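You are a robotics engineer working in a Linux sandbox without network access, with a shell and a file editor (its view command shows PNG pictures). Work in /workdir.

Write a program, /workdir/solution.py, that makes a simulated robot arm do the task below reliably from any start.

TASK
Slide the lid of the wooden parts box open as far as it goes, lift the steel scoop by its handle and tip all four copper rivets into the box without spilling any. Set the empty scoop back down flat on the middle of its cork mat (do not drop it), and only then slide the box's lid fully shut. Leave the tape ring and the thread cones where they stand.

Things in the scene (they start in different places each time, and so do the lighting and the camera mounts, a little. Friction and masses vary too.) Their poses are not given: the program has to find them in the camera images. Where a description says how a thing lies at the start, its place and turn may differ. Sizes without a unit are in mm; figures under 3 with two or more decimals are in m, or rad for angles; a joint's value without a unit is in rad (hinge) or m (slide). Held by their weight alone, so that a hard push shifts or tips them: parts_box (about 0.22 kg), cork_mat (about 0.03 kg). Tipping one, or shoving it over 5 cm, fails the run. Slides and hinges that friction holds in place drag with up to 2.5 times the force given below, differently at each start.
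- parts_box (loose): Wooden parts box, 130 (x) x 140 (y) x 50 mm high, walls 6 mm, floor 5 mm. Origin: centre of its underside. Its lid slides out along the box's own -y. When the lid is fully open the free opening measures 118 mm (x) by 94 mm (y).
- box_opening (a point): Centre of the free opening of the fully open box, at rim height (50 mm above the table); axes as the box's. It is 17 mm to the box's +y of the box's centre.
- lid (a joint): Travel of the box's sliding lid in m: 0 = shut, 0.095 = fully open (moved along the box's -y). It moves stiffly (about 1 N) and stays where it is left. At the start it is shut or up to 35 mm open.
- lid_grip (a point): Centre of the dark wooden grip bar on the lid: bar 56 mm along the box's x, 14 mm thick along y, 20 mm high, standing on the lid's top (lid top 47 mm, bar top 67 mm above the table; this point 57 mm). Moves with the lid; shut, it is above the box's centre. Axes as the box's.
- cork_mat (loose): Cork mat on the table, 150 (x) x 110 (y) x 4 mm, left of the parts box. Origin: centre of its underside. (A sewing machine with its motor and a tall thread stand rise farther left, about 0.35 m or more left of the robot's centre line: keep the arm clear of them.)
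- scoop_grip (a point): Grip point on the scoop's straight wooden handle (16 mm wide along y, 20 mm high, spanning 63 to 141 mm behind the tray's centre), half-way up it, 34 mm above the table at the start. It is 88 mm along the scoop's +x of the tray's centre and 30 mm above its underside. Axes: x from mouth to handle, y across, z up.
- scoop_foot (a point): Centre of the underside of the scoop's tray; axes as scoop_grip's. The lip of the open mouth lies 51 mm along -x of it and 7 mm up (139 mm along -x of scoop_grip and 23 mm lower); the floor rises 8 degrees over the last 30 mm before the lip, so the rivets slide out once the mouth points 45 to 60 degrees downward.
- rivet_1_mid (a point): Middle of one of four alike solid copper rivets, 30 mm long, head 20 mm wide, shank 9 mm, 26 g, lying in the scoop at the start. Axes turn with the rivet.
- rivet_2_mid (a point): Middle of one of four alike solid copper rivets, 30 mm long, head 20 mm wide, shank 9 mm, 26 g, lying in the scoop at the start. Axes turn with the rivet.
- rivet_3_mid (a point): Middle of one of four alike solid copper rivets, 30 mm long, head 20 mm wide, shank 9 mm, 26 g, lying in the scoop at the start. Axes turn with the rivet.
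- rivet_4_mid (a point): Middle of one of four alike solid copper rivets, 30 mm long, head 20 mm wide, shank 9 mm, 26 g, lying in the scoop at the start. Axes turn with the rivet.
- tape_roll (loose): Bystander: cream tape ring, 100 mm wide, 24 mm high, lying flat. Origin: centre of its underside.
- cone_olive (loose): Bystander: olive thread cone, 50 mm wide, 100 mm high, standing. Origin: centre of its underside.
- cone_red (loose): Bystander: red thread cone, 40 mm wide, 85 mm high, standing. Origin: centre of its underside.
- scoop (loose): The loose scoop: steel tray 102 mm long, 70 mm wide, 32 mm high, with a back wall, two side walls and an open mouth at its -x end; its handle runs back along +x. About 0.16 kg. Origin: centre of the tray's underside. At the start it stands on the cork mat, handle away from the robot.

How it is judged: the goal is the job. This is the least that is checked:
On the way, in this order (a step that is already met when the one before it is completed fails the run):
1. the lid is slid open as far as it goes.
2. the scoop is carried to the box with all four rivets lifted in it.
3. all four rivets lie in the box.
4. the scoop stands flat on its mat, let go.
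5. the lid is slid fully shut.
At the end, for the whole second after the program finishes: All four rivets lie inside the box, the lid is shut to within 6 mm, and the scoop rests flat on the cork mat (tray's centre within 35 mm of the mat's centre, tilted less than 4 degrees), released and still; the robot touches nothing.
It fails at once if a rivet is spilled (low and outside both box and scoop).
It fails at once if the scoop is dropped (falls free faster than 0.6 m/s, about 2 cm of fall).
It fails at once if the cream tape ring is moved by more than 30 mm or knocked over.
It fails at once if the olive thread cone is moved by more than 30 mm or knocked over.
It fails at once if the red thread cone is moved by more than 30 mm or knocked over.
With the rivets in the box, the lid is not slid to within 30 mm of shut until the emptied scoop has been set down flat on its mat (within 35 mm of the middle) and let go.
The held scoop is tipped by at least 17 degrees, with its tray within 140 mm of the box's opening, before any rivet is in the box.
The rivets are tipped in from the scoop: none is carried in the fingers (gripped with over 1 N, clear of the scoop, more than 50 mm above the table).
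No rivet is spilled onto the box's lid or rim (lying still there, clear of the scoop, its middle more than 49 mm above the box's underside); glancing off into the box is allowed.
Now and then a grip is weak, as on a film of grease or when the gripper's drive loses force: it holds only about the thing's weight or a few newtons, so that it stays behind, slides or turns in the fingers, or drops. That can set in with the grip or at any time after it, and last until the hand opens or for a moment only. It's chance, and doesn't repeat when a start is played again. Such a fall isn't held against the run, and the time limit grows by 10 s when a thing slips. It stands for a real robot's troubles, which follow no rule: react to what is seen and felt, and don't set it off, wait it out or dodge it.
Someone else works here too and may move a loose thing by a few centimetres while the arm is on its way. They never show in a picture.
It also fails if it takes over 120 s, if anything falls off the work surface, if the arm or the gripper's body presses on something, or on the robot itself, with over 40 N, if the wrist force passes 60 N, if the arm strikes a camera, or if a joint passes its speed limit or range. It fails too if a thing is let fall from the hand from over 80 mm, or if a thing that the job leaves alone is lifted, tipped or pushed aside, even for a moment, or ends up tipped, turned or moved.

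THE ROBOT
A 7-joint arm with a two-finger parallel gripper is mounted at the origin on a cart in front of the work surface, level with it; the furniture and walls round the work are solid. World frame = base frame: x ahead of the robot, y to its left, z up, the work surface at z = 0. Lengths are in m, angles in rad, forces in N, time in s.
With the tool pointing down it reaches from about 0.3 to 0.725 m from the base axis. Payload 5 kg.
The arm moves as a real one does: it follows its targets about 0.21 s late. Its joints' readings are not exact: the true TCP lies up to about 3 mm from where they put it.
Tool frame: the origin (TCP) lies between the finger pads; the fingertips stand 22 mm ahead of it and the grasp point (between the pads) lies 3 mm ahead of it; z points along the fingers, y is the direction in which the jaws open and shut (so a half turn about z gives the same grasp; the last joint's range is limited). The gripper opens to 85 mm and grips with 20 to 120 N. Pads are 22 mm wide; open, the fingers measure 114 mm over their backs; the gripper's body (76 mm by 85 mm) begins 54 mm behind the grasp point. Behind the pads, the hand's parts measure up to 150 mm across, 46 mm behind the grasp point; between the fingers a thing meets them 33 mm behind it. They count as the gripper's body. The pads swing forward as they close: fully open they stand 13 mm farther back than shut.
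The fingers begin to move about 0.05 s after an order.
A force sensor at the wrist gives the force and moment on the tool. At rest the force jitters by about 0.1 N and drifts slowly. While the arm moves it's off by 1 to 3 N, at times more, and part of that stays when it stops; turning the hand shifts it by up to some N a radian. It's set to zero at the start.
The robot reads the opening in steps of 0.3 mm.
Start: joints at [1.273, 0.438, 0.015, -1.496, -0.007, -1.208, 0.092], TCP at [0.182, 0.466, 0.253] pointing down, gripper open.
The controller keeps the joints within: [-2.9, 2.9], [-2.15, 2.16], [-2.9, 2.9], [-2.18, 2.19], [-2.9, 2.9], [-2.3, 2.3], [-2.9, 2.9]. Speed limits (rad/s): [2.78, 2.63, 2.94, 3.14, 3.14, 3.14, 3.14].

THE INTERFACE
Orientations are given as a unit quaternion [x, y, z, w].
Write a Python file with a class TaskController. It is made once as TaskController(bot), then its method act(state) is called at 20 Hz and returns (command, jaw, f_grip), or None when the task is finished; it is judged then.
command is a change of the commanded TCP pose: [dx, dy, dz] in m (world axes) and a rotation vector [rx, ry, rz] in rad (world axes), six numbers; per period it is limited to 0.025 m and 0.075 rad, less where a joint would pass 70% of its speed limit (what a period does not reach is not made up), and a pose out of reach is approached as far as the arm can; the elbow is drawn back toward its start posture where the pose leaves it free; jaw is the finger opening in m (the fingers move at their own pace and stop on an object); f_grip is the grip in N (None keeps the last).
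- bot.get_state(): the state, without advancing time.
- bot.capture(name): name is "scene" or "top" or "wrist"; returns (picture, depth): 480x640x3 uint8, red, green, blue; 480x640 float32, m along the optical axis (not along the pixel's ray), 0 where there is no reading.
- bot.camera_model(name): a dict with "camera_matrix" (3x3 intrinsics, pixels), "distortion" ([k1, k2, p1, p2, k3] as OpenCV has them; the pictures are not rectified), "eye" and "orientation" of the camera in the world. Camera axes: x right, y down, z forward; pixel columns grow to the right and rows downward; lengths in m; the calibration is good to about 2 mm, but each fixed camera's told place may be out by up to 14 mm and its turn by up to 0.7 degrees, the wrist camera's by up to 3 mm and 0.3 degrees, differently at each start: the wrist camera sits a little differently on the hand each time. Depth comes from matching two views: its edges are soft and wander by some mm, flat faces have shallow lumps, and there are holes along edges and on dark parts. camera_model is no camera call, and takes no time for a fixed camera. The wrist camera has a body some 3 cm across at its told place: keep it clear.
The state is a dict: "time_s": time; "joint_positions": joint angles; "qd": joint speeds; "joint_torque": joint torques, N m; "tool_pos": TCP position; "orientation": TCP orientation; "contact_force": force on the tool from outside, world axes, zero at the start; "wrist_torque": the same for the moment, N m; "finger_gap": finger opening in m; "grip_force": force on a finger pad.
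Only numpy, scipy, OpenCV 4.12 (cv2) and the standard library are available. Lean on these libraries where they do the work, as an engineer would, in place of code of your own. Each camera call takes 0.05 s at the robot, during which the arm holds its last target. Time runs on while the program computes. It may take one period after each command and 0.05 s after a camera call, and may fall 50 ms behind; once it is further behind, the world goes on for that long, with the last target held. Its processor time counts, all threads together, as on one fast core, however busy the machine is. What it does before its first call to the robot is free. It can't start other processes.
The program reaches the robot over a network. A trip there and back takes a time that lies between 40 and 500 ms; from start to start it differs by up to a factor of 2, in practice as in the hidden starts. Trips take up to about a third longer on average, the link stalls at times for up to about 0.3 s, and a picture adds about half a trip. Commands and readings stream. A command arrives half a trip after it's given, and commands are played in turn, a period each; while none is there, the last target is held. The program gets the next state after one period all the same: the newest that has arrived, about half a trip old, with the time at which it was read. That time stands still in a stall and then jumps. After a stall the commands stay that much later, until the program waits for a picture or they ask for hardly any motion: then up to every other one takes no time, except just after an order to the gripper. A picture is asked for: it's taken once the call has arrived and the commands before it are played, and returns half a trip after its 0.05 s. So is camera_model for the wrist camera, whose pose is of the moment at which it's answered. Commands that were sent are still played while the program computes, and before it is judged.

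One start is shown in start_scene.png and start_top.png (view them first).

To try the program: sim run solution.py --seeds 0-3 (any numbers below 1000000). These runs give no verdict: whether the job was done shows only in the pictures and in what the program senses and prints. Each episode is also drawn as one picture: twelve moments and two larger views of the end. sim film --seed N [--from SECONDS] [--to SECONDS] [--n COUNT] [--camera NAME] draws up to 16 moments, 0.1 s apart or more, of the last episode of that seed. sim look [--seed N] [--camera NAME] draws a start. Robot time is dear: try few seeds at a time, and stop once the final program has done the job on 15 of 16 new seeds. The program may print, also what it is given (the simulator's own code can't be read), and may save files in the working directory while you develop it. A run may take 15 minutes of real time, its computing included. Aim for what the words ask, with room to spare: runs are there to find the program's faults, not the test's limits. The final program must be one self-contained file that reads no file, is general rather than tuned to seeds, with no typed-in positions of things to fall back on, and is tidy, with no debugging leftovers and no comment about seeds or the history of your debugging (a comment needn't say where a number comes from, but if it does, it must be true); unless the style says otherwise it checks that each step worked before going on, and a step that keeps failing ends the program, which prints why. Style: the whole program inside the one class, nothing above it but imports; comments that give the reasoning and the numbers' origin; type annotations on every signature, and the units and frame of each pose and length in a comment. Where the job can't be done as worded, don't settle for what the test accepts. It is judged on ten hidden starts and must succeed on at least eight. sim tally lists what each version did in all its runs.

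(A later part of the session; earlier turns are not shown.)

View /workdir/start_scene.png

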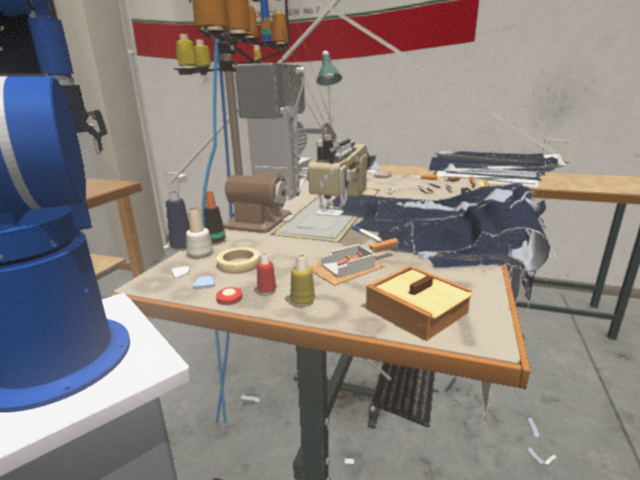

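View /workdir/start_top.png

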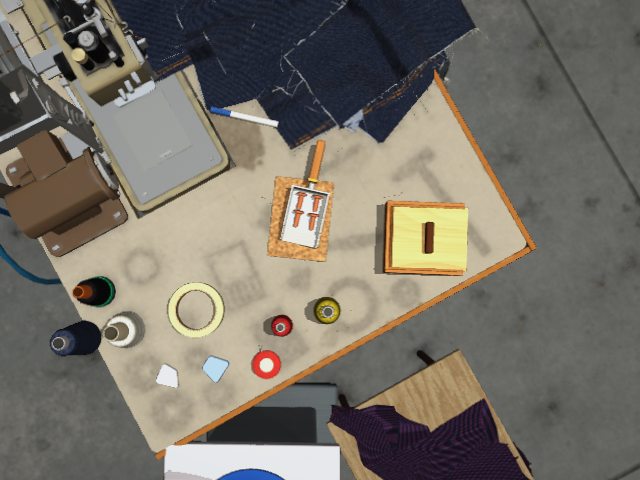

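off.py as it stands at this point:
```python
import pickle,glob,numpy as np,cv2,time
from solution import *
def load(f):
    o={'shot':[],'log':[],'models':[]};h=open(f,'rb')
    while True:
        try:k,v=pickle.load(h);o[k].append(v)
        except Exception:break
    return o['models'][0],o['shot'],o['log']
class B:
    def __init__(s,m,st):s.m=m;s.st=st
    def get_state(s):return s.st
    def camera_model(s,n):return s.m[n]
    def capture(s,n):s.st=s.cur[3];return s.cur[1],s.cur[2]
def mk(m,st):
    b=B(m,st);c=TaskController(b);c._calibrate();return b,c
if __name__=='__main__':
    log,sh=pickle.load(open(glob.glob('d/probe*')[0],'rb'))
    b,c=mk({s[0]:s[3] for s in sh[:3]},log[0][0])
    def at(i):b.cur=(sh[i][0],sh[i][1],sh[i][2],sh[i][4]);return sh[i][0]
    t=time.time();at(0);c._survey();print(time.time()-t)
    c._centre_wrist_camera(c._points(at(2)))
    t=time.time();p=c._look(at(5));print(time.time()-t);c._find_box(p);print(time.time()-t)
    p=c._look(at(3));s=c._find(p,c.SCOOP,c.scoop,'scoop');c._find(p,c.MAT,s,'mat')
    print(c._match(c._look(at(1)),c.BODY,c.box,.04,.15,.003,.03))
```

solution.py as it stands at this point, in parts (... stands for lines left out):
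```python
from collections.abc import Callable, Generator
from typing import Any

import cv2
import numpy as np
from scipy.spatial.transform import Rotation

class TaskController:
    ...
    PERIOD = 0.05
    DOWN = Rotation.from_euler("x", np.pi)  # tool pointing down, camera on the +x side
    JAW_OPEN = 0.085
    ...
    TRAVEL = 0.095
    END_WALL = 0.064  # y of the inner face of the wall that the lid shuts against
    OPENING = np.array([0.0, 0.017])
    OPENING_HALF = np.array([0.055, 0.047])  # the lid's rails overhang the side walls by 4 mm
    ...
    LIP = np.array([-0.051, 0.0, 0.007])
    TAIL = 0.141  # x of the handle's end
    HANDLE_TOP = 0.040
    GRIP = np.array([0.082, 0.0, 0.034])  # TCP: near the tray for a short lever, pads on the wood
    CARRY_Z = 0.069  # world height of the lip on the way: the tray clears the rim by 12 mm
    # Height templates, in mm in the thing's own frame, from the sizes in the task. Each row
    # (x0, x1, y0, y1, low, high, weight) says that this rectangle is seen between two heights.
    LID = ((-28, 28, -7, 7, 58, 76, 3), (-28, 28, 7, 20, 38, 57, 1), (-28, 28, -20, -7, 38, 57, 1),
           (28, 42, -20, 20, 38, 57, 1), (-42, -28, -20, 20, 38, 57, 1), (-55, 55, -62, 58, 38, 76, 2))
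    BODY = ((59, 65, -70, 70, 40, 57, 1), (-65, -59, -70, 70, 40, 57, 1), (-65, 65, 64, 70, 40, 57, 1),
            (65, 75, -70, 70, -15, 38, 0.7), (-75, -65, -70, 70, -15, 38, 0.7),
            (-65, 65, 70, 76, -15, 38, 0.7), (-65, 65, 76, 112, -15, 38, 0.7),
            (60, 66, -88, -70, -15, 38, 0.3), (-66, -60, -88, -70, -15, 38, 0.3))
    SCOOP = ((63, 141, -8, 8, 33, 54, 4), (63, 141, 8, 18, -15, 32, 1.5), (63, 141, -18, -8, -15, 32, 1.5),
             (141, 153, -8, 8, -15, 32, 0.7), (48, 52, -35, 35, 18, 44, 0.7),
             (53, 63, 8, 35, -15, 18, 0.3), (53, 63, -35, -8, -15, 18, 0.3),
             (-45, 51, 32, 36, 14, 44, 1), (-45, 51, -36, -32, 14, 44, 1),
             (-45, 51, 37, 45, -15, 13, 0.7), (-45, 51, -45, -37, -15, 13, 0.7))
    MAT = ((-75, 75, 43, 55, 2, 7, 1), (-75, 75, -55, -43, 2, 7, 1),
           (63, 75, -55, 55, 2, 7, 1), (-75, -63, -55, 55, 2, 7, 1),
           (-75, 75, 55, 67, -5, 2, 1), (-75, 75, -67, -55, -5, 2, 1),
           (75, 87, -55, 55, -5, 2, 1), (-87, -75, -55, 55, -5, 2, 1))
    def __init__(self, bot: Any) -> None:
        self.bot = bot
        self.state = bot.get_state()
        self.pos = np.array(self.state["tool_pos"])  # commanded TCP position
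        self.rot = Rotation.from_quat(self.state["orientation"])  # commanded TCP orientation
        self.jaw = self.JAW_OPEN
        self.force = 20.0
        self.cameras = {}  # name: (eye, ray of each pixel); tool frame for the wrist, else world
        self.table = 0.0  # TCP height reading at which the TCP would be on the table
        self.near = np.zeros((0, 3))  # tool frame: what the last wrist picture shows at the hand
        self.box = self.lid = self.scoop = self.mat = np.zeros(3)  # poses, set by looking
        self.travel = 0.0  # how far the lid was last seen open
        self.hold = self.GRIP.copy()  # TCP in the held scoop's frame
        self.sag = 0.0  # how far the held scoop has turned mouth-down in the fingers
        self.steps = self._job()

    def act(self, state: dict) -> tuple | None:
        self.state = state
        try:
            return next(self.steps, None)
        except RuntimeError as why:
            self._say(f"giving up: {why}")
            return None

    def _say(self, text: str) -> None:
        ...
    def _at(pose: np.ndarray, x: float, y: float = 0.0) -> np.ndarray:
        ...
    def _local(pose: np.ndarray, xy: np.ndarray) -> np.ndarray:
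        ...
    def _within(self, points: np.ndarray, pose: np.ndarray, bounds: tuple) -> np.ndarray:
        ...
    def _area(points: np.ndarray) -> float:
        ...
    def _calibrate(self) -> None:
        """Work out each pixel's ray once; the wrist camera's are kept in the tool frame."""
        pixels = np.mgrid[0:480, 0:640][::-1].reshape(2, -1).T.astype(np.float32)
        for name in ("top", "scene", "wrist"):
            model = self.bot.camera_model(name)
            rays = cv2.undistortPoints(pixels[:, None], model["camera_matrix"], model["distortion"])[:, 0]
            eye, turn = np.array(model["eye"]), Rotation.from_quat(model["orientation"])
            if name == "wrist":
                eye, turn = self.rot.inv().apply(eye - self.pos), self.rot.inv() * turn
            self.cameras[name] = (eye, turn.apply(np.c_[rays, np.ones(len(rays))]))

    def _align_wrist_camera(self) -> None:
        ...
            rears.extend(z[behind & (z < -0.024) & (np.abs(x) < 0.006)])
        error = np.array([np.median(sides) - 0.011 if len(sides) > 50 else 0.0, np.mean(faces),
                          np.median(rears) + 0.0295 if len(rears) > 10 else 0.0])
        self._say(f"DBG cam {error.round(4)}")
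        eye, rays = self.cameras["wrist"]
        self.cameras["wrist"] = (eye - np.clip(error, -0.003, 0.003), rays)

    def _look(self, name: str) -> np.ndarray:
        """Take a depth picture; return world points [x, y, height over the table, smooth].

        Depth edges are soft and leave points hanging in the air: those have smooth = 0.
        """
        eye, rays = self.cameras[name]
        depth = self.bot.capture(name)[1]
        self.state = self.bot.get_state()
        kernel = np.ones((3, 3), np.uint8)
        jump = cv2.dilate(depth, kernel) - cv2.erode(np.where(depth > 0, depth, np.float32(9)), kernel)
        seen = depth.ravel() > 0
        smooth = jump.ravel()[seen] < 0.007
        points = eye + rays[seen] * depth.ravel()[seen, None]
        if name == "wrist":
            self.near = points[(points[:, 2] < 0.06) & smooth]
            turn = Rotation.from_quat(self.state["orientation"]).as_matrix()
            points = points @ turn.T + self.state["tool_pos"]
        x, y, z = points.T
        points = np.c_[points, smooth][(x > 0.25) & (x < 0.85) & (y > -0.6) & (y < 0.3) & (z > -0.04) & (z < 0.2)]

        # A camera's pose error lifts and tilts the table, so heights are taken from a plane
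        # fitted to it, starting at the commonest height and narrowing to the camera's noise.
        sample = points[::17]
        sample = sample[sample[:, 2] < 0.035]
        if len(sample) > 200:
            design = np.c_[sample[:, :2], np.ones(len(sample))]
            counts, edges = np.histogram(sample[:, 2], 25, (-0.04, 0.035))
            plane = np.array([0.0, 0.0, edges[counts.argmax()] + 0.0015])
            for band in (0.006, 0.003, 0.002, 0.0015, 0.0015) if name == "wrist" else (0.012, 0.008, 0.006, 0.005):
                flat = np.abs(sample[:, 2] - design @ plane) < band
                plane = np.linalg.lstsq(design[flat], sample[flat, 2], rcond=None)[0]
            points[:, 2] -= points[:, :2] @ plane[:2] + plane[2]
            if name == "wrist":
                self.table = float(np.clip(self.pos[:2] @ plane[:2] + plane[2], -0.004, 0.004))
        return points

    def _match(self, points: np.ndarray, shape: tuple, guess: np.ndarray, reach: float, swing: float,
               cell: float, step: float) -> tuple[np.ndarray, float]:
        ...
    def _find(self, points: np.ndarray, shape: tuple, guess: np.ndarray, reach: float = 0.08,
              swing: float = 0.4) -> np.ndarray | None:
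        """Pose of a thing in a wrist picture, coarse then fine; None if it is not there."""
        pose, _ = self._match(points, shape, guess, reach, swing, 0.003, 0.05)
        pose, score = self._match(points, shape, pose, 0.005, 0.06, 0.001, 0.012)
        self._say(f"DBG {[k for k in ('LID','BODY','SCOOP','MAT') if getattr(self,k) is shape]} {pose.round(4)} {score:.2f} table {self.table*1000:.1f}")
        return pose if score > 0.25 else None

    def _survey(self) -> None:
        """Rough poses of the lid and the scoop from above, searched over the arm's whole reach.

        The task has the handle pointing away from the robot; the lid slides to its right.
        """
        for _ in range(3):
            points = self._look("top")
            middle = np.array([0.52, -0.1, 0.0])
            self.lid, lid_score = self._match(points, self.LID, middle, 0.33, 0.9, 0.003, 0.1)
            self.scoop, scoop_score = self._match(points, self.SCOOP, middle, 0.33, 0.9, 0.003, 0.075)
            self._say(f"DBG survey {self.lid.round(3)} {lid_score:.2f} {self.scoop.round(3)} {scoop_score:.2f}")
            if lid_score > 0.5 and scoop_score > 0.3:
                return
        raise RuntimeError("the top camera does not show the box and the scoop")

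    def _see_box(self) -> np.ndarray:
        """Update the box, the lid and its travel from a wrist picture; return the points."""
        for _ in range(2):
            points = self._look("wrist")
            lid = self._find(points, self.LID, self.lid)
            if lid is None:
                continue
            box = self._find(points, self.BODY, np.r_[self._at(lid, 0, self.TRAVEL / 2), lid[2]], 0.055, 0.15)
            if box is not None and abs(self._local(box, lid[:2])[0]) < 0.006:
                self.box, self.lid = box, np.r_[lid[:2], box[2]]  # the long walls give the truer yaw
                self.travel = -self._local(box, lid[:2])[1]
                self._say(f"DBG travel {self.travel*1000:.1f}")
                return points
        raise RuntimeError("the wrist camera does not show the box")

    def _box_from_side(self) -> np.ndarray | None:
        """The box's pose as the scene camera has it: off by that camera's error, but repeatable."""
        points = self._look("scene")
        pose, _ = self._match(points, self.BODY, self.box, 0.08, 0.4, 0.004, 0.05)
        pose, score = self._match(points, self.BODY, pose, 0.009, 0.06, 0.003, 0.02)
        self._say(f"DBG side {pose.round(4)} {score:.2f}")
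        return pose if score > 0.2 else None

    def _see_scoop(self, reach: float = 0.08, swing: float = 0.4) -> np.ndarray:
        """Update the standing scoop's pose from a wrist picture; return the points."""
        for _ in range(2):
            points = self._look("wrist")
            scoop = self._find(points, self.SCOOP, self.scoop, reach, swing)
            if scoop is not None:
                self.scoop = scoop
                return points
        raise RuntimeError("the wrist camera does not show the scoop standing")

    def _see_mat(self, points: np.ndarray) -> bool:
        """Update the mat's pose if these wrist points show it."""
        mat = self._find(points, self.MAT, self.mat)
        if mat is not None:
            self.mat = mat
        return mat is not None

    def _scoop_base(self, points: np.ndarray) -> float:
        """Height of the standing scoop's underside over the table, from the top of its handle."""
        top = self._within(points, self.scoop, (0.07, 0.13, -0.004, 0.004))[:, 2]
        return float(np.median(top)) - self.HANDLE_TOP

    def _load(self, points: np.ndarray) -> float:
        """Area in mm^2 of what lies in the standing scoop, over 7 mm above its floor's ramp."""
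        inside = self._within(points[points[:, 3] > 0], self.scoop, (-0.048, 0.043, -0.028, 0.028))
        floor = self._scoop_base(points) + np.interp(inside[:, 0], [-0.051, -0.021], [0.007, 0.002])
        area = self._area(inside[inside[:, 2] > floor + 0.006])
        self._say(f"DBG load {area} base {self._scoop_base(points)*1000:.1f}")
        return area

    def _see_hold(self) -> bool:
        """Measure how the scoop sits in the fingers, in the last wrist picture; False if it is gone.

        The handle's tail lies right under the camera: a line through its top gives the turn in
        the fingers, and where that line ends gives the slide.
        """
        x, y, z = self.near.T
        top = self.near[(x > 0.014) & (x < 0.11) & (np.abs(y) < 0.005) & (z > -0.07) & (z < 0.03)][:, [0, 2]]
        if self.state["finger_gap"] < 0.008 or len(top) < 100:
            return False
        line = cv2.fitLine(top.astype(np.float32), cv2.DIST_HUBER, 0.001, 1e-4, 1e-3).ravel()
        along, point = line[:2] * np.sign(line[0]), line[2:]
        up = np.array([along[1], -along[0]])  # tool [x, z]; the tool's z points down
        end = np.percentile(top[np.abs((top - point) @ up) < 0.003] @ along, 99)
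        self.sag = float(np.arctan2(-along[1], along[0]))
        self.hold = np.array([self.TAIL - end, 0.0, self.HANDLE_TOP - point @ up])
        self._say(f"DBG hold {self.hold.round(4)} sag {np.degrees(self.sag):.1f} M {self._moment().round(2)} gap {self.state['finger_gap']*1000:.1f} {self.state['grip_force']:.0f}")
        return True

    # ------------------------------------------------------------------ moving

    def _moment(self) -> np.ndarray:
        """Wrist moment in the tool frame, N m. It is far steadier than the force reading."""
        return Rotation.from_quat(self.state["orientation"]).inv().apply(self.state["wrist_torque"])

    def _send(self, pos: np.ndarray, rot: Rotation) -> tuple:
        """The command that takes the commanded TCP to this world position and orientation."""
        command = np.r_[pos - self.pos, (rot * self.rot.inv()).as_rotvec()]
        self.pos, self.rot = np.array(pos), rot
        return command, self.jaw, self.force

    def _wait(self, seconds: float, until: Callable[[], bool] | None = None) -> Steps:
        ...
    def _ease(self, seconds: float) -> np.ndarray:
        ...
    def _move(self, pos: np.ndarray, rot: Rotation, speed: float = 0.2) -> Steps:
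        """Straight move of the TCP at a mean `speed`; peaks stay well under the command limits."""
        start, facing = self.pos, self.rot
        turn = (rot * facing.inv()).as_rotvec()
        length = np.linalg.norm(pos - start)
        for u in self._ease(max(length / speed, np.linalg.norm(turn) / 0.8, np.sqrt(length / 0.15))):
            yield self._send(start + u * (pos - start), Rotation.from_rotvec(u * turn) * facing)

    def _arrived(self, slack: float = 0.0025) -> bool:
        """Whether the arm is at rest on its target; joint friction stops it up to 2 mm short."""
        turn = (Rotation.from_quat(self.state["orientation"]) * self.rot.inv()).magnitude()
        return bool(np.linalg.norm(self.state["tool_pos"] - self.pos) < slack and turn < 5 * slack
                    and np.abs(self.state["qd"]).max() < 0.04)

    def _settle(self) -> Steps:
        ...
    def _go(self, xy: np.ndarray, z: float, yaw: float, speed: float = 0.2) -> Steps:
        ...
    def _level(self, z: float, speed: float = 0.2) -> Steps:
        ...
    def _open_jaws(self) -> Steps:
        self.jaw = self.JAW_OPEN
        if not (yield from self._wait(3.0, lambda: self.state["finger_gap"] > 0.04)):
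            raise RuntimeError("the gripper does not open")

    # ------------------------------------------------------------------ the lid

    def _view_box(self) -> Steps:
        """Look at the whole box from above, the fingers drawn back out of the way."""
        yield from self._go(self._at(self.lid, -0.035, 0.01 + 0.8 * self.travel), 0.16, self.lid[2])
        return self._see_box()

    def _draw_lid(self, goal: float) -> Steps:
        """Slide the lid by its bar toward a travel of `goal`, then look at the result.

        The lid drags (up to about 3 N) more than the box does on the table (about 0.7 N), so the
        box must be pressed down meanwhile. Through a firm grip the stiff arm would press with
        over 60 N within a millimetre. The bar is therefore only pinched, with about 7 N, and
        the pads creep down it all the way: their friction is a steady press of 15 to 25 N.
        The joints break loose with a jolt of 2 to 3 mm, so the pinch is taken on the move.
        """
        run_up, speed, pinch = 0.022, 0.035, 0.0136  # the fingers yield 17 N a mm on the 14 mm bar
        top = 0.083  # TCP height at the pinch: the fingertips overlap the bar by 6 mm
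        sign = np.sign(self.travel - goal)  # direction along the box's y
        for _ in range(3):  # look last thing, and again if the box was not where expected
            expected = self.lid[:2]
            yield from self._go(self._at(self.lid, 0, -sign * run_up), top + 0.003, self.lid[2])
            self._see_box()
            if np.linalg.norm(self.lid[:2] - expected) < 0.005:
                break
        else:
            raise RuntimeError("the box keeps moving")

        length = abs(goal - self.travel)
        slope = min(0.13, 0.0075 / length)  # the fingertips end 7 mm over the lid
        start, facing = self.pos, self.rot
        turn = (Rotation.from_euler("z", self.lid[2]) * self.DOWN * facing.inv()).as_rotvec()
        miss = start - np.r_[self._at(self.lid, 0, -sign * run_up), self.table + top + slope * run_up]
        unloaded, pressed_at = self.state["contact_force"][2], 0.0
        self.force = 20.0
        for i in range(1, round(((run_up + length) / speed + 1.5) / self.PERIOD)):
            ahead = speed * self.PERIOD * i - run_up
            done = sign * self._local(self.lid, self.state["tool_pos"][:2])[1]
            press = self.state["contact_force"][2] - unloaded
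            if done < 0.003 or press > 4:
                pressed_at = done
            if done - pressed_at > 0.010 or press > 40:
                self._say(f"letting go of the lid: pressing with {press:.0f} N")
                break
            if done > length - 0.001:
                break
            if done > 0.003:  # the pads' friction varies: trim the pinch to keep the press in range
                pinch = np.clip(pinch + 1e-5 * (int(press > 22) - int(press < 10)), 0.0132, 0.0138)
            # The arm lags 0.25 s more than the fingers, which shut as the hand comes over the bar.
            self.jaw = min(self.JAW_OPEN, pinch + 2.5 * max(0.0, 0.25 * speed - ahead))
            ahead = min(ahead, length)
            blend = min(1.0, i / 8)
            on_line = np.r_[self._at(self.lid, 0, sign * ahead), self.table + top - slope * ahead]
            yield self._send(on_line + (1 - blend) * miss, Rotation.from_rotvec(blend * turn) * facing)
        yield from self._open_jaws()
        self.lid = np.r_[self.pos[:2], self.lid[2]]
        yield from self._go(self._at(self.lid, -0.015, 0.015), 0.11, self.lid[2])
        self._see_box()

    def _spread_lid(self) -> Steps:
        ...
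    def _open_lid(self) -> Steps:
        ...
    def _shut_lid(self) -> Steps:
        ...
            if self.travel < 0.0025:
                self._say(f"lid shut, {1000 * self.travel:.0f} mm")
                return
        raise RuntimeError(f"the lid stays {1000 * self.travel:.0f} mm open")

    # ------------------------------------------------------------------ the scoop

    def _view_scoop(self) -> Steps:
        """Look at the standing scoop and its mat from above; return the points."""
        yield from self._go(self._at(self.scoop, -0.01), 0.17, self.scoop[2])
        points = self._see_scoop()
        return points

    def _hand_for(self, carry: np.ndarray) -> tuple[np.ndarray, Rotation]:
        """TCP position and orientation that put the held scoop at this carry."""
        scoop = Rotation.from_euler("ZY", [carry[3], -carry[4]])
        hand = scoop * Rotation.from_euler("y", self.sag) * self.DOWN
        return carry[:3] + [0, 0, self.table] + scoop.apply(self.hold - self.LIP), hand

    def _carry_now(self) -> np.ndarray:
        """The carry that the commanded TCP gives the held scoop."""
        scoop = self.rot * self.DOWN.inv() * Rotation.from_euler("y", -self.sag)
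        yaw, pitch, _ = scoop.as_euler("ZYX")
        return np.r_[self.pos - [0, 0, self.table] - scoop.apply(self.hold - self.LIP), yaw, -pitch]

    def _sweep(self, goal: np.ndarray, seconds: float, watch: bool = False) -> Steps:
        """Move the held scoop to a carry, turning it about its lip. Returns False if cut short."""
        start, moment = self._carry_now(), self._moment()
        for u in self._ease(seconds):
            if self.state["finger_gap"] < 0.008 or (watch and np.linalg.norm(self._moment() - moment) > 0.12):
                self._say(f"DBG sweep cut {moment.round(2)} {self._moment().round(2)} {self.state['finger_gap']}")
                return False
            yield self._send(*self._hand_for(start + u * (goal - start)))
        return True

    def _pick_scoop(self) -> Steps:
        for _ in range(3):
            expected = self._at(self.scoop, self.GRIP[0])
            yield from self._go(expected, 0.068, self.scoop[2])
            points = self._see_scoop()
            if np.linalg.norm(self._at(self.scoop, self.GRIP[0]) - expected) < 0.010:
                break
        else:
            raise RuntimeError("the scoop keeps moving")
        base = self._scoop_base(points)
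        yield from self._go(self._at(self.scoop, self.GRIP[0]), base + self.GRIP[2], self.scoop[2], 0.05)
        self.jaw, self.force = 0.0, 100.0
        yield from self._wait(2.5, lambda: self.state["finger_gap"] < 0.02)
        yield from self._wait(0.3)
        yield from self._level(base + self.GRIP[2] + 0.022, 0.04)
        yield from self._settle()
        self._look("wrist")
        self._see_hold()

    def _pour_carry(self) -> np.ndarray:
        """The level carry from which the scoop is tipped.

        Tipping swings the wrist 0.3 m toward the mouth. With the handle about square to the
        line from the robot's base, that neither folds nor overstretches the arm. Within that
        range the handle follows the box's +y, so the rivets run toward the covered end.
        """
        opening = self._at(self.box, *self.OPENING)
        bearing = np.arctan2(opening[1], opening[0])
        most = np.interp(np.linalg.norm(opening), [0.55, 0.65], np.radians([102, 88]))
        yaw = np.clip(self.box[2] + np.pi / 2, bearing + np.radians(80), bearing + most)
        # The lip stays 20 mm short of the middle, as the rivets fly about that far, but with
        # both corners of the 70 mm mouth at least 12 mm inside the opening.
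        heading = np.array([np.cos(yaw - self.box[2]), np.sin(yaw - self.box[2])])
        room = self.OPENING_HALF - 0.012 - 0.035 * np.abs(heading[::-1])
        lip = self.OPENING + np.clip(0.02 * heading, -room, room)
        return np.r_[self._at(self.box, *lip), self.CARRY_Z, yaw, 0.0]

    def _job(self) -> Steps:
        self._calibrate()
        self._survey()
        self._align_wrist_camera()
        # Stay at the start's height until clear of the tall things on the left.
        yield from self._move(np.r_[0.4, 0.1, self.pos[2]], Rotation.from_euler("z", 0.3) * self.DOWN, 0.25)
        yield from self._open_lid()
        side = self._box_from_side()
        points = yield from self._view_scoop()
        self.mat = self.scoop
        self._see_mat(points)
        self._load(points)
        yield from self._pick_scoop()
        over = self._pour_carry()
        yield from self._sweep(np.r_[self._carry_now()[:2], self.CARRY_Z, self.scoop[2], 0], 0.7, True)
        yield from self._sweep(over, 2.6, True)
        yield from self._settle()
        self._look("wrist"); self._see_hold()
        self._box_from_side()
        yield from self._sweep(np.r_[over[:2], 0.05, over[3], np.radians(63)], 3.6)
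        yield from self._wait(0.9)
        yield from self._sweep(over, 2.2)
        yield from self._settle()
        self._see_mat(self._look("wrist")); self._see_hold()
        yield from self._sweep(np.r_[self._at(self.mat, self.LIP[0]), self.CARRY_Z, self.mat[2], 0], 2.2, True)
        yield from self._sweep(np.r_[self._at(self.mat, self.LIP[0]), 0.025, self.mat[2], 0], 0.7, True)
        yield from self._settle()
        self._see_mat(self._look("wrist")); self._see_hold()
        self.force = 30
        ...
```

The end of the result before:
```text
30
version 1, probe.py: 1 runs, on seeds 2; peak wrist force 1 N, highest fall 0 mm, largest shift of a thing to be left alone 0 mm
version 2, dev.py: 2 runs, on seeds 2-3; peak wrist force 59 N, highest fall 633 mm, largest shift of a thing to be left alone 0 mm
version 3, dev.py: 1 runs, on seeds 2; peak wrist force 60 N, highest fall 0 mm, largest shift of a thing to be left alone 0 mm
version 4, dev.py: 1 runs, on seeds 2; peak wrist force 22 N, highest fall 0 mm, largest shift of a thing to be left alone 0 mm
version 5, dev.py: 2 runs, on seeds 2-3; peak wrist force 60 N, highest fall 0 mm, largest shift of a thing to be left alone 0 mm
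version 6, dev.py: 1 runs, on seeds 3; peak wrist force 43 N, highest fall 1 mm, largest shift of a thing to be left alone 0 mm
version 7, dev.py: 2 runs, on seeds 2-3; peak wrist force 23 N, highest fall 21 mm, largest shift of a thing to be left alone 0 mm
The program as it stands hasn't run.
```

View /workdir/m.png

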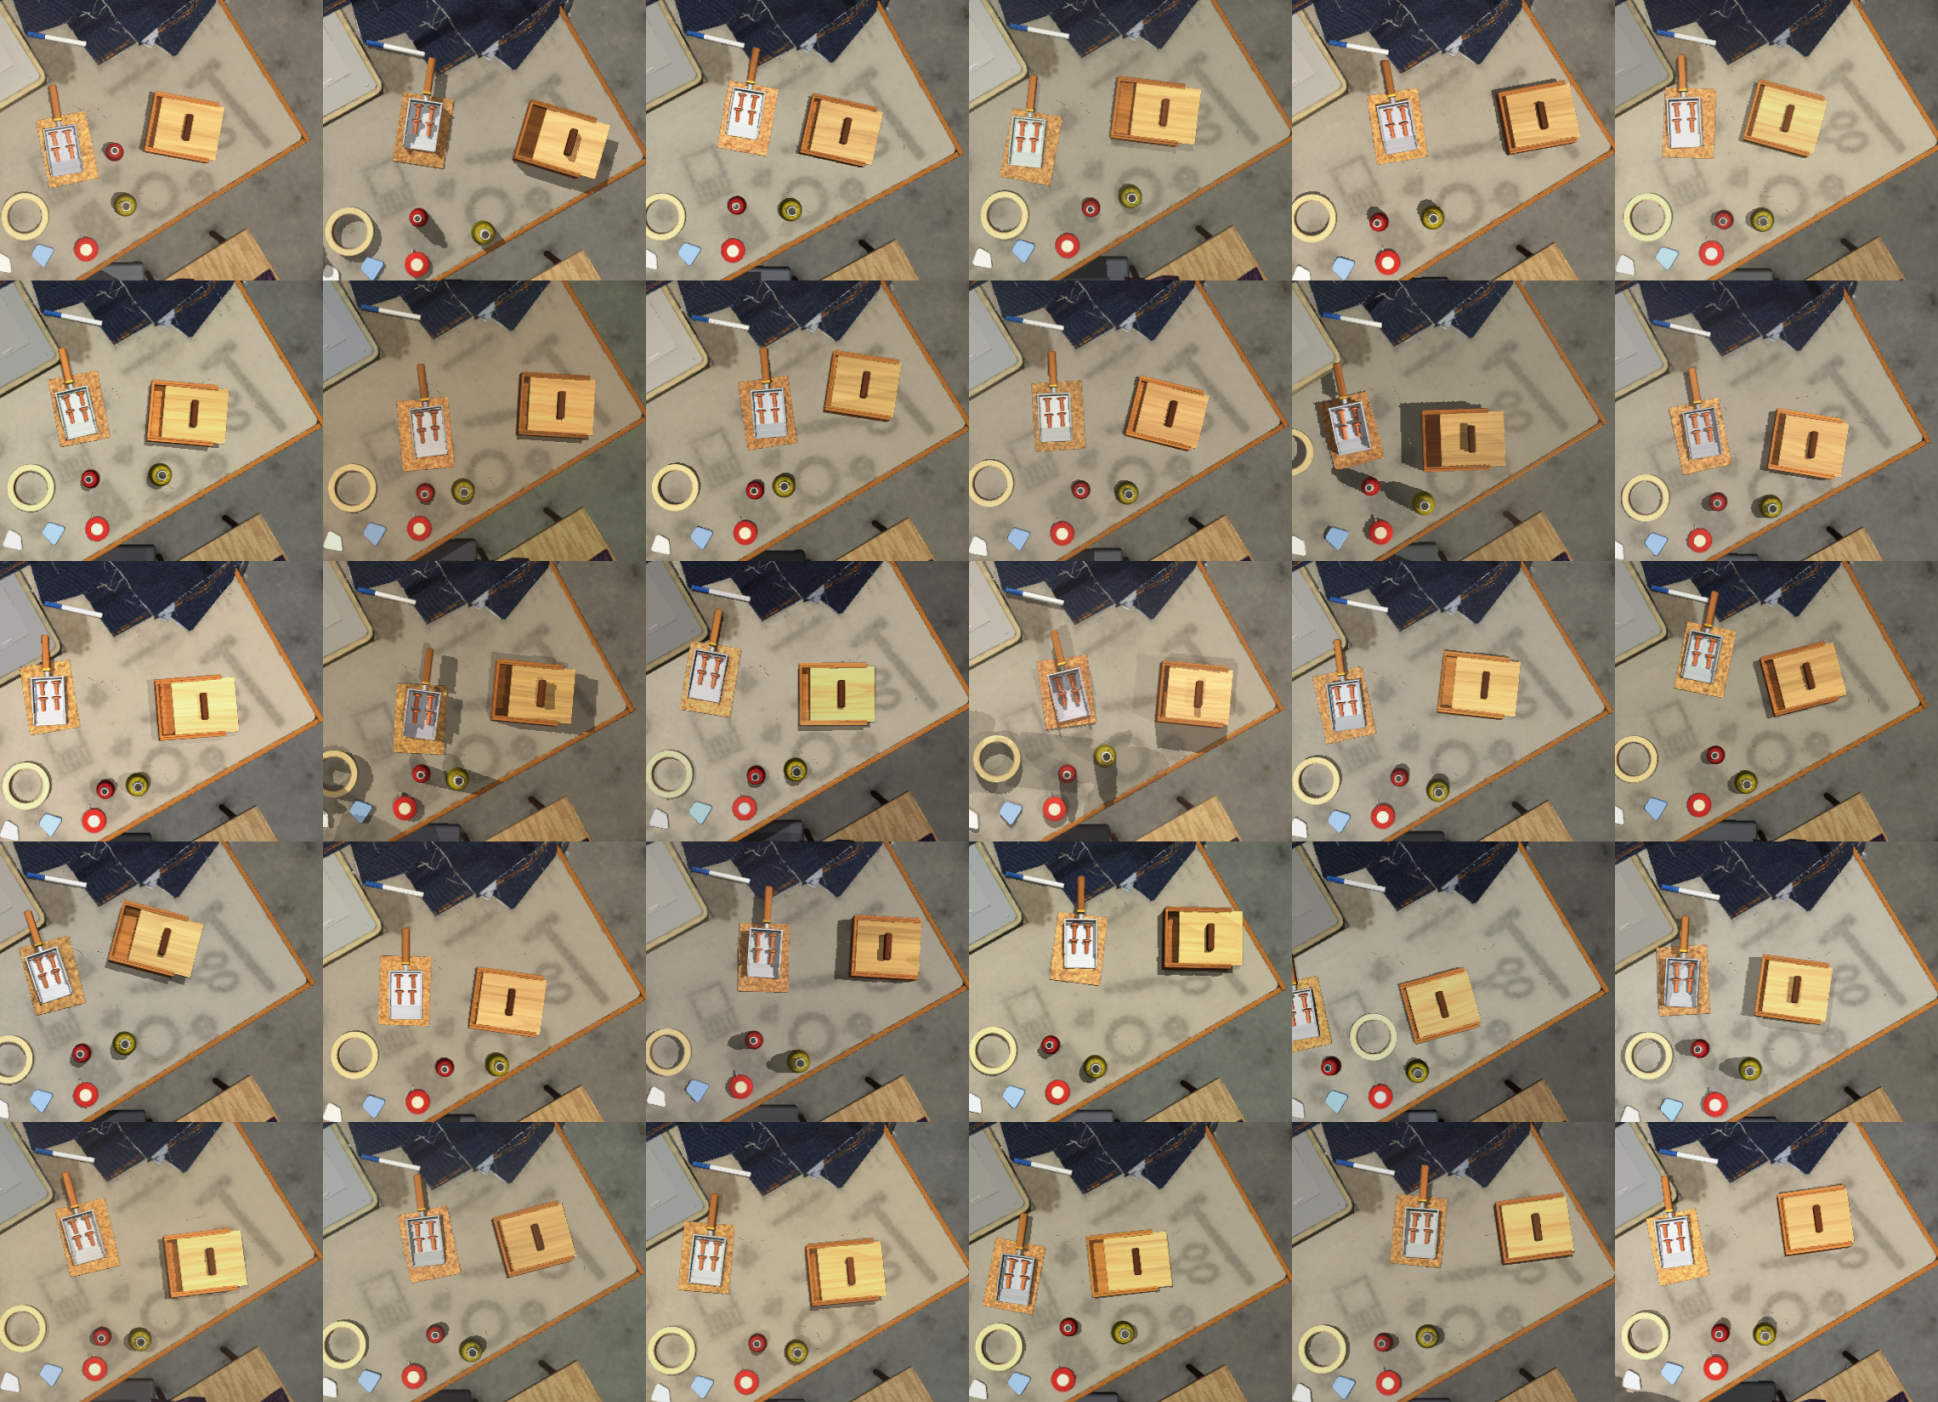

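```bash
cd /workdir; python3 - <<'E'
s=open('solution.py').read()
def rep(a,b,n=1):
    global s
    assert s.count(a)>=1,a
    s=s.replace(a,b)
def cut(a,b,new):
    global s
    i=s.index(a);j=s.index(b,i) if b else len(s);s=s[:i]+new+s[j:]
rep("""            (60, 66, -88, -70, -15, 38, 0.3), (-66, -60, -88, -70, -15, 38, 0.3))
""","""            (61, 66, -90, -70, -15, 38, 0.3), (-66, -61, -90, -70, -15, 38, 0.3),
            (54, 66, 73, 97, -15, 38, 0.7), (-66, -54, 73, 97, -15, 38, 0.7))
    OPEN_BOX = BODY + ((-28, 28, -102, -88, 56, 76, 2), (-55, 55, -160, -108, 38, 56, 2),
                       (-55, 55, -82, -33, 38, 56, 2), (-59, 59, -185, -168, -15, 38, 1))
""")
rep("(y < 0.3) & (z > -0.04)","(y < 0.4) & (z > -0.04)")
rep("def _look(self, name: str) -> np.ndarray:","def _look(self, name: str, wide: bool = False) -> np.ndarray:")
rep("those have smooth = 0.\n","those have smooth = 0.\n        A `wide` view shows enough of the table to correct the arm's own idea of its height.\n")
rep("""            if name == "wrist":
                self.table =""","""            if wide:
                self.table =""")
rep("        self.travel = 0.0  #","        self.base = 0.0  # height of the standing scoop's underside over the table\n        self.side = None  # the open box's pose as the scene camera has it\n        self.tall = np.zeros((0, 3))  # points of what stands higher than the box and its bar\n        self.travel = 0.0  #")
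rep("        self.steps = self._job()","        self.held = False  # whether the handle was between the fingers when last looked at\n        self.recent = deque([self.state], maxlen=4)  # the last few states, for the TCP's speed\n        self.steps = self._job()")
rep("from collections.abc","from collections import deque\nfrom collections.abc")
rep("        self.state = state\n        try:","        self.state = state\n        self.recent.append(state)\n        try:")
cut("    def _survey(","    # ------------------------------------------------------------------ moving",'''    def _survey(self) -> None:
        """Rough poses of the lid and the scoop from above, searched over the arm's whole reach.

        The scoop's handle points away from the robot and the lid slides to its right, so
        both are searched within 50 degrees of that.
        """
        middle = np.array([0.52, -0.05, 0.0])  # of the part of the table that the arm reaches
        for _ in range(3):
            points = self._look("top")
            self.lid, lid_score = self._match(points, self.LID, middle, 0.39, 0.9, 0.003, 0.1)
            self.scoop, scoop_score = self._match(points, self.SCOOP, middle, 0.39, 0.9, 0.003, 0.075)
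            self._say(f"DBG survey {self.lid.round(3)} {lid_score:.2f} {self.scoop.round(3)} {scoop_score:.2f}")
            if lid_score > 0.5 and scoop_score > 0.3:
                tall = points[points[:, 2] > 0.06, :3]
                self.tall = tall[np.linalg.norm(tall[:, :2] - self.lid[:2], axis=1) > 0.05]
                return
        raise RuntimeError("the top camera does not show the box and the scoop")

    def _see_box(self) -> np.ndarray:
        """Update the box, the lid and its travel from a wrist picture; return the points."""
        for _ in range(2):
            points = self._look("wrist", wide=True)
            lid = self._find(points, self.LID, self.lid)
            if lid is None:
                continue
            box = self._find(points, self.BODY, np.r_[self._at(lid, 0, self.TRAVEL / 2), lid[2]], 0.051, 0.1)
            if box is not None and abs(self._local(box, lid[:2])[0]) < 0.006:
                self.box, self.lid = box, np.r_[lid[:2], box[2]]  # the long walls give the truer yaw
                self.travel = -self._local(box, lid[:2])[1]
                self._say(f"DBG travel {self.travel*1000:.1f}")
                return points
        raise RuntimeError("the wrist camera does not show the box")

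    def _follow_box(self) -> bool:
        """Check on the open box with the scene camera; if it has moved, follow it and say so.

        The hand hides the box from the other cameras while it holds the scoop. The scene
        camera's pose is off by up to 14 mm, so only the change since its last picture is used.
        """
        points = self._look("scene")
        if self.held:  # leave out the tray
            x, y = self._local(self._carry_now()[[0, 1, 3]], points[:, :2]).T
            points = points[(x < -0.02) | (np.abs(y) > 0.055) | (points[:, 2] < 0.054)]
        pose, _ = self._match(points, self.OPEN_BOX, self.box, 0.07, 0.4, 0.004, 0.05)
        pose, score = self._match(points, self.OPEN_BOX, pose, 0.009, 0.06, 0.003, 0.02)
        self._say(f"DBG side {pose.round(4)} {score:.2f}")
        if score < 0.25:
            return False
        before, self.side = self.side, pose
        if before is None or np.linalg.norm(self._at(pose, *self.OPENING) - self._at(before, *self.OPENING)) < 0.008:
            return False
        self.box = self.box + pose - before
        self.lid = np.r_[self._at(self.box, 0, -self.travel), self.box[2]]
        self._say("the box has moved")
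        return True

    def _see_mat(self, points: np.ndarray) -> bool:
        """Update the mat's pose if these wrist points show enough of it."""
        mat = self._find(points, self.MAT, self.mat, least=0.35)
        if mat is not None:
            self.mat = mat
        return mat is not None

    def _is_loaded(self, points: np.ndarray) -> bool:
        """Whether anything lies in the standing scoop. One rivet covers about 300 mm^2."""
        inside = self._within(points[points[:, 3] > 0], self.scoop, (-0.048, 0.043, -0.028, 0.028))
        floor = self.base + np.interp(inside[:, 0], [-0.051, -0.021], [0.007, 0.002])
        area = self._area(inside[inside[:, 2] > floor + 0.006])
        self._say(f"DBG load {area} base {self.base*1000:.1f}")
        return area > 100

    def _see_hold(self) -> bool:
        """Measure how the scoop sits in the fingers in the last wrist picture; True if as gripped.

        The handle's tail lies right under the camera: a line through its top gives the turn in
        the fingers, and where that line ends gives the slide.
        """
        x, y, z = self.near.T
        strip = self.near[(x > 0.004) & (x < 0.085) & (np.abs(y) < 0.004) & (z > -0.06) & (z < 0.018)][:, [0, 2]]
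        top = strip[strip[:, 0] < 0.03]  # start between the pads, where nothing else can be
        self.held = self.state["finger_gap"] > 0.008 and len(top) > 60
        if not self.held:
            return False
        for _ in range(2):
            line = cv2.fitLine(top.astype(np.float32), cv2.DIST_HUBER, 0.001, 1e-4, 1e-3).ravel()
            along, point = line[:2] * np.sign(line[0]), line[2:]
            up = np.array([along[1], -along[0]])  # tool [x, z]; the tool's z points down
            top = strip[np.abs((strip - point) @ up) < 0.003]
        self.sag = float(np.arctan2(-along[1], along[0]))
        self.hold = np.array([self.TAIL - np.percentile(top @ along, 99), 0.0, self.HANDLE_TOP - point @ up])
        self._say(f"DBG hold {self.hold.round(4)} sag {np.degrees(self.sag):.1f} M {self._moment().round(2)} gap {self.state['finger_gap']*1000:.1f} {self.state['grip_force']:.0f}")
        return bool(abs(self.sag) < 0.09 and np.linalg.norm(self.hold - self.GRIP) < 0.008
                    and self.state["grip_force"] > 20)

''')
rep('''              swing: float = 0.4) -> np.ndarray | None:
        """Pose of a thing in a wrist picture, coarse then fine; None if it is not there."""''','''              swing: float = 0.4, least: float = 0.25) -> np.ndarray | None:
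        """Pose of a thing in a wrist picture, coarse then fine; None if it scores under `least`."""''')
rep("score > 0.25 else None","score > least else None")
cut("    def _arrived(","    def _go(",'''    def _arrived(self, slack: float = 0.003) -> bool:
        """Whether the TCP is about still on its target; joint friction makes it hunt by 2 to 3 mm."""
        old, new = self.recent[0], self.state
        moved = np.linalg.norm(new["tool_pos"] - old["tool_pos"])
        turn = (Rotation.from_quat(new["orientation"]) * self.rot.inv()).magnitude()
        return bool(np.linalg.norm(new["tool_pos"] - self.pos) < slack and turn < 5 * slack
                    and moved < 0.015 * (new["time_s"] - old["time_s"]))

    def _settle(self) -> Steps:
        """Wait for the arm, and make up any part of the way that the controller dropped."""
        for _ in range(2):
            if (yield from self._wait(1.6, self._arrived)) or (yield from self._wait(1.2, lambda: self._arrived(0.006))):
                return
            self._say("DBG resync")
            if np.linalg.norm(self.state["contact_force"]) > 15:
                raise RuntimeError("the hand is blocked")
            pos, rot = self.pos, self.rot
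            self.pos, self.rot = np.array(self.state["tool_pos"]), Rotation.from_quat(self.state["orientation"])
            yield from self._move(pos, rot, 0.05)
        raise RuntimeError(f"the arm cannot reach {self.pos.round(3)}")

''')
cut("        for _ in range(3):  # look last thing","        length = abs(goal",'''        for _ in range(3):  # look at the bar last thing: someone may have moved the box
            yield from self._go(self._at(self.lid, 0, -sign * run_up), top + 0.003, self.lid[2])
            lid = self._find(self._look("wrist"), self.LID, self.lid)
            if lid is not None and np.linalg.norm(lid[:2] - self.lid[:2]) < 0.007 and abs(lid[2] - self.lid[2]) < 0.05:
                self.lid[:2] = lid[:2]
                break
            yield from self._level(0.12)
            yield from self._view_box()
        else:
            raise RuntimeError("the box keeps moving")

''')
rep('''        self.lid = np.r_[self.pos[:2], self.lid[2]]
        yield from self._go(self._at(self.lid, -0.015, 0.015), 0.11, self.lid[2])
        self._see_box()
''','''        self.lid, self.travel = np.r_[self.pos[:2], self.lid[2]], np.clip(self.travel - sign * done, 0, self.TRAVEL)
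        yield from self._level(0.1)
        yield from self._view_box(0.13)
''')
rep('''    def _view_box(self) -> Steps:
        """Look at the whole box from above, the fingers drawn back out of the way."""
        yield from self._go(self._at(self.lid, -0.035, 0.01 + 0.8 * self.travel), 0.16, self.lid[2])''','''    def _view_box(self, z: float = 0.16) -> Steps:
        """Look at the whole box with the TCP at height `z`, the fingers drawn back; return the points."""
        yield from self._go(self._at(self.lid, -0.035, 0.01 + 0.8 * self.travel), z, self.lid[2])''')
cut("    def _view_scoop(","    def _hand_for(",'''    def _view_scoop(self, reach: float = 0.08, swing: float = 0.4) -> Steps:
        """Look at the standing scoop from above; return the points."""
        yield from self._go(self._at(self.scoop, -0.01), 0.17, self.scoop[2])
        for _ in range(2):
            points = self._look("wrist", wide=True)
            scoop = self._find(points, self.SCOOP, self.scoop, reach, swing, 0.4)
            if scoop is not None:
                top = self._within(points, scoop, (0.07, 0.13, -0.004, 0.004))[:, 2]
                self.scoop, self.base = scoop, float(np.median(top)) - self.HANDLE_TOP
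                return points
        raise RuntimeError("the wrist camera does not show the scoop standing")

''')
cut("    def _sweep(","    def _pour_carry(",'''    def _sweep(self, goal: np.ndarray, seconds: float, watch: bool = False) -> Steps:
        """Move the held scoop to a carry, turning it about its lip; False if cut short by a slip.

        The level scoop hangs on the fingers with 0.09 (empty) to 0.16 N m and the reading wanders
        by 0.04 N m, so with `watch` a lasting change of 0.07 N m counts as a slip too.
        """
        start, moment, odd = self._carry_now(), self._moment(), 0
        for u in self._ease(seconds):
            odd = odd + 1 if watch and np.linalg.norm(self._moment() - moment) > 0.07 else 0
            if odd >= 3 or self.state["finger_gap"] < 0.008 or (watch and self.state["grip_force"] < 20):
                self._say(f"DBG sweep cut {moment.round(2)} {self._moment().round(2)} {self.state['finger_gap']}")
                return False
            yield self._send(*self._hand_for(start + u * (goal - start)))
        return True

    def _check_hold(self) -> Steps:
        """Stop and look at the handle; return whether the scoop still sits as it was gripped."""
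        yield from self._settle()
        self._see_mat(self._look("wrist"))
        firm = self._see_hold()
        if not firm:
            self._say("the scoop has slipped" if self.held else "the scoop has left the fingers")
        return firm

    def _clear_height(self, start: np.ndarray, goal: np.ndarray) -> float:
        """Lip height at which the scoop passes over whatever stands near the way between two carries."""
        height = self.CARRY_Z
        for carry in np.linspace(start, goal, 12):
            # The scoop's outline plus 35 mm, for the top camera's error and the arm's.
            under = self._within(self.tall, carry[[0, 1, 3]], (-0.035, 0.2, -0.07, 0.07))[:, 2]
            if len(under) > 8:
                height = max(height, np.percentile(under, 90) + 0.035)
        return height

    def _carry(self, goal: np.ndarray) -> Steps:
        """Take the scoop up, across and down to a carry; False if it slips on the way."""
        start = self._carry_now()
        height = self._clear_height(start, goal)
        self._say(f"DBG carry {start.round(3)} {goal.round(3)} {height:.3f}")
        for leg in (np.r_[start[:2], height, start[3], goal[4]], np.r_[goal[:2], height, goal[3:]], goal):
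            for watch in (True, True, False):  # a false alarm costs a look
                way = leg - self._carry_now()
                seconds = max(np.sqrt(np.linalg.norm(way[:3]) / 0.06), np.abs(way[3:]).max() / 0.55)
                if (yield from self._sweep(leg, seconds, watch)):
                    break
                if not (yield from self._check_hold()):
                    return False
        return True

    def _pick_scoop(self) -> Steps:
        """Grip the handle and lift it a little; return whether the scoop came along level."""
        for _ in range(3):  # look last thing: someone may have moved the scoop
            expected = self._at(self.scoop, self.GRIP[0])
            yield from self._go(expected, 0.07, self.scoop[2])
            scoop = self._find(self._look("wrist"), self.SCOOP, self.scoop)
            if scoop is not None and np.linalg.norm(self._at(scoop, self.GRIP[0]) - expected) < 0.01:
                break
            yield from self._level(0.13)
            self._see_mat((yield from self._view_scoop()))
        else:
            raise RuntimeError("the scoop keeps moving")
        self.scoop, self.jaw = scoop, 0.06
        yield from self._go(self._at(scoop, self.GRIP[0]), self.base + self.GRIP[2], scoop[2], 0.05)
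        self.jaw, self.force = 0.0, 80.0
        yield from self._wait(2.5, lambda: self.state["finger_gap"] < 0.02)
        yield from self._wait(0.2)
        self.hold, self.sag = self.GRIP.copy(), 0.0
        yield from self._level(self.base + self.GRIP[2] + 0.022, 0.04)
        return (yield from self._check_hold())

''')
cut("    def _job(",None,'''    def _over_box(self) -> bool:
        """Whether the held scoop's lip is within the box's outline."""
        return bool((np.abs(self._local(self.box, self._carry_now()[:2])) < [0.065, 0.07]).all())

    def _pour(self) -> Steps:
        """Carry the scoop to the opening and tip it; return whether it then sits as it was gripped."""
        for _ in range(3):
            firm = (yield from self._carry(self._pour_carry())) and (yield from self._check_hold())
            if not firm or not self._follow_box():
                break
        else:
            raise RuntimeError("the box keeps moving")
        if not firm and not (self.held and self._over_box()):
            return False
        # A scoop that has slipped over the box is tipped as it now sits: that is the safest
        # place for the rivets. They run by 60 degrees; the lip sinks to the rim as it turns.
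        over = self._pour_carry()
        yield from self._sweep(np.r_[over[:2], 0.05, over[3], np.radians(63)], 3.4)
        firm = yield from self._check_hold()
        if self.held:
            yield from self._sweep(np.r_[over[:4], self.sag], 2.2)
            firm = yield from self._check_hold()
        return firm

    def _lower(self, foot: np.ndarray, base: float) -> Steps:
        """Stand the scoop with its tray at the pose `foot`, on a surface `base` high, and let go.

        The hand stays upright: a scoop that hangs mouth-down lands on its lip and is turned
        flat in the fingers, which are eased to about 25 N so that it does so gently.
        """
        flat = base + self.hold[2]  # TCP height with the tray standing flat
        yield from self._go(self._at(foot, self.hold[0]), flat + 0.012, foot[2], 0.06)
        self.jaw = 0.0145
        hanging, level = self._moment(), abs(self.sag) < 0.09
        while self.pos[2] - self.table > flat - (0.003 if level else 0.0):
            if level and np.linalg.norm(self._moment() - hanging) > 0.06:
                break
            fast = self.pos[2] - self.table > flat + 0.004
            yield self._send(self.pos - [0, 0, self.PERIOD * (0.007 if fast else 0.0025)], self.rot)
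        else:
            yield from self._wait(0.8, lambda: np.linalg.norm(self._moment() - hanging) > 0.06)
        self._say(f"DBG touch {self.pos[2]-self.table-flat:.4f} {self.state['tool_pos'][2]-self.table-flat:.4f} {self._moment()-hanging}")
        self.scoop = foot.copy()

    def _put_down(self, to_mat: bool) -> Steps:
        """Set the scoop down, on its mat if it can be carried there and else where it is; let go."""
        for _ in range(3):
            if not self.held:
                break
            if to_mat or self._over_box():
                goal = np.r_[self._at(self.mat, self.LIP[0]), 0.026, self.mat[2], self.sag]
                to_mat = yield from self._carry(goal)
                if not to_mat:
                    continue
                yield from self._lower(self.mat, 0.004)
                break
            lip = self._carry_now()[[0, 1, 3]]
            while (np.abs(self._local(self.box, lip[:2])) < [0.11, 0.115]).all():  # back away from the box
                lip[:2] = self._at(lip, 0.005)
            foot = np.r_[self._at(lip, -self.LIP[0]), lip[2]]
            on_mat = (np.abs(self._local(self.mat, foot[:2])) < [0.11, 0.085]).all()
            yield from self._lower(foot, 0.004 if on_mat else 0.0)
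            break
        else:
            raise RuntimeError("the scoop keeps slipping")
        if not self.held:
            lip = self._carry_now()[[0, 1, 3]]
            self.scoop = np.r_[self._at(lip, -self.LIP[0]), lip[2]]
        self.held = False
        yield from self._open_jaws()
        yield from self._level(max(0.11, self.pos[2] + 0.03))

    def _empty_scoop(self) -> Steps:
        """Pour and put back, as often as it takes to see the scoop standing empty on its mat."""
        points = yield from self._view_scoop()
        self.mat = self.scoop.copy()
        if not self._see_mat(points):
            raise RuntimeError("the wrist camera does not show the mat")
        loaded = True
        for _ in range(5):
            firm = yield from self._pick_scoop()
            if firm and loaded:
                firm = yield from self._pour()
            yield from self._put_down(firm)
            points = yield from self._view_scoop(0.12, 0.8)
            self._see_mat(points)
            loaded = self._is_loaded(points)
            off = np.linalg.norm(self.scoop[:2] - self.mat[:2])
            if not loaded and off < 0.018:
                self._say(f"scoop empty, {1000 * off:.0f} mm from the middle of its mat")
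                return
        raise RuntimeError("the scoop cannot be emptied and put back")

    def _check_rivets(self) -> Steps:
        """Make sure that there are rivets in the box and that none stands in the lid's way."""
        points = yield from self._view_box()
        inside = self._within(points[points[:, 3] > 0], self.box, (-0.05, 0.05, self.END_WALL + 0.006 - self.travel, 0.059))
        self._say(f"DBG box areas {[self._area(inside[inside[:, 2] > z]) for z in (0.011, 0.02, 0.03, 0.035, 0.04)]}")

    def _job(self) -> Steps:
        self._calibrate()
        self._survey()
        self._align_wrist_camera()
        # Stay at the start's height until clear of the tall things on the left.
        yield from self._move(np.r_[0.4, 0.1, self.pos[2]], Rotation.from_euler("z", 0.3) * self.DOWN, 0.25)
        yield from self._open_lid()
        self._follow_box()
        yield from self._empty_scoop()
        yield from self._check_rivets()
        yield from self._shut_lid()
''')
open('solution.py','w').write(s)
E
cat > t1.py <<'E'
from off import *
for f,ts in (('d/r_1799225552404.pk',[8,14.2,19.7,27.2,27.7,42.5,36.3,54.8,63.7]),('d/r_1799225552330.pk',[7.5,14.2,21.5,21.9,31.4,29.8,42.7])):
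    m,sh,log=load(f);b,c=mk(m,log[0][0]);b.cur=sh[0];c._survey();b.cur=sh[1];c._align_wrist_camera()
    for t in ts:
        b.cur=s=min(sh,key=lambda s:abs(s[3]['time_s']-t));c.pos=s[3]['tool_pos'];c.rot=Rotation.from_quat(s[3]['orientation']);c.held=s[3]['finger_gap']<.02
        if s[0]=='scene':c._follow_box()
        elif c.held:c._look('wrist');c._see_hold()
        else:
            p=c._see_box()
            inside = c._within(p[p[:, 3] > 0], c.box, (-0.05, 0.05, c.END_WALL + 0.006 - c.travel, 0.059));print([c._area(inside[inside[:, 2] > z]) for z in (0.011, 0.02, 0.03, 0.035, 0.04)])
E
python3 t1.py
```

```text
  0.7 s  DBG survey [ 0.549 -0.229 -0.1  ] 0.86 [0.517 0.034 0.075] 0.64
  1.3 s  DBG cam [-0.0008  0.001   0.0004]
  8.0 s  DBG ['LID'] [ 0.5524 -0.2434 -0.167 ] 0.94 table 0.3
  8.0 s  DBG ['BODY'] [ 0.5581 -0.2171 -0.1781] 0.53 table 0.3
  8.0 s  DBG travel 26.9
[132.0, 120.0, 120.0, 120.0, 120.0]
 14.2 s  DBG ['LID'] [ 0.5473 -0.2796 -0.1642] 0.93 table 0.2
 14.2 s  DBG ['BODY'] [ 0.5567 -0.2226 -0.169 ] 0.41 table 0.2
 14.2 s  DBG travel 57.7
[444.0, 444.0, 444.0, 444.0, 444.0]
 19.7 s  DBG ['LID'] [ 0.5453 -0.2863 -0.1574] 0.92 table 0.4
 19.7 s  DBG ['BODY'] [ 0.5549 -0.2307 -0.1739] 0.43 table 0.4
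 19.7 s  DBG travel 56.4
[476.0, 476.0, 476.0, 476.0, 476.0]
 27.2 s  DBG ['LID'] [ 0.5412 -0.3242 -0.1708] 0.87 table 0.2
 27.2 s  DBG ['BODY'] [ 0.5566 -0.2305 -0.1697] 0.52 table 0.2
 27.2 s  DBG travel 95.0
[276.0, 276.0, 276.0, 276.0, 276.0]
 27.7 s  DBG side [ 0.5537 -0.2237 -0.1727] 0.45
 42.5 s  DBG side [ 0.5524 -0.2257 -0.1597] 0.50
 36.3 s  DBG hold [0.1437 0.     0.0221] sag -82.9 M [0.   0.16 0.02] gap 14.3 98
 54.8 s  DBG hold [0.1435 0.     0.0213] sag -82.1 M [0.01 0.09 0.02] gap 14.3 104
 63.7 s  DBG ['LID'] [ 0.5412 -0.3246 -0.1666] 0.87 table 0.1
 63.7 s  DBG ['BODY'] [ 0.5573 -0.2311 -0.1769] 0.51 table 0.1
 63.7 s  DBG travel 94.9
[1404.0, 560.0, 248.0, 248.0, 248.0]
  0.6 s  DBG survey [ 0.601 -0.327  0.2  ] 0.89 [ 0.623 -0.069 -0.15 ] 0.65
  1.1 s  DBG cam [ 0.0015  0.0009 -0.0013]
  7.5 s  DBG ['LID'] [ 0.5844 -0.2962  0.044 ] 0.92 table -0.2
  7.5 s  DBG ['BODY'] [ 0.585  -0.2948  0.0475] 0.52 table -0.2
  7.5 s  DBG travel 1.4
[0.0, 0.0, 0.0, 0.0, 0.0]
 14.2 s  DBG ['LID'] [ 0.5881 -0.3562  0.0648] 0.93 table -0.4
 14.2 s  DBG ['BODY'] [ 0.5849 -0.2958  0.0456] 0.43 table -0.4
 14.2 s  DBG travel 60.5
[432.0, 428.0, 428.0, 428.0, 428.0]
 21.5 s  DBG ['LID'] [ 0.5903 -0.3889  0.0597] 0.87 table -0.3
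 21.5 s  DBG ['BODY'] [ 0.5852 -0.2938  0.0586] 0.51 table -0.3
 21.5 s  DBG travel 95.2
[288.0, 288.0, 288.0, 288.0, 288.0]
 21.9 s  DBG side [ 0.5842 -0.2889  0.0702] 0.52
 31.4 s  DBG side [ 0.5846 -0.2884  0.0726] 0.52
 29.8 s  DBG hold [0.1428 0.     0.0219] sag -82.7 M [-0.03  0.16  0.01] gap 14.3 98
 42.7 s  DBG hold [0.1427 0.     0.0221] sag -82.9 M [-0.03  0.16  0.  ] gap 14.0 101
```

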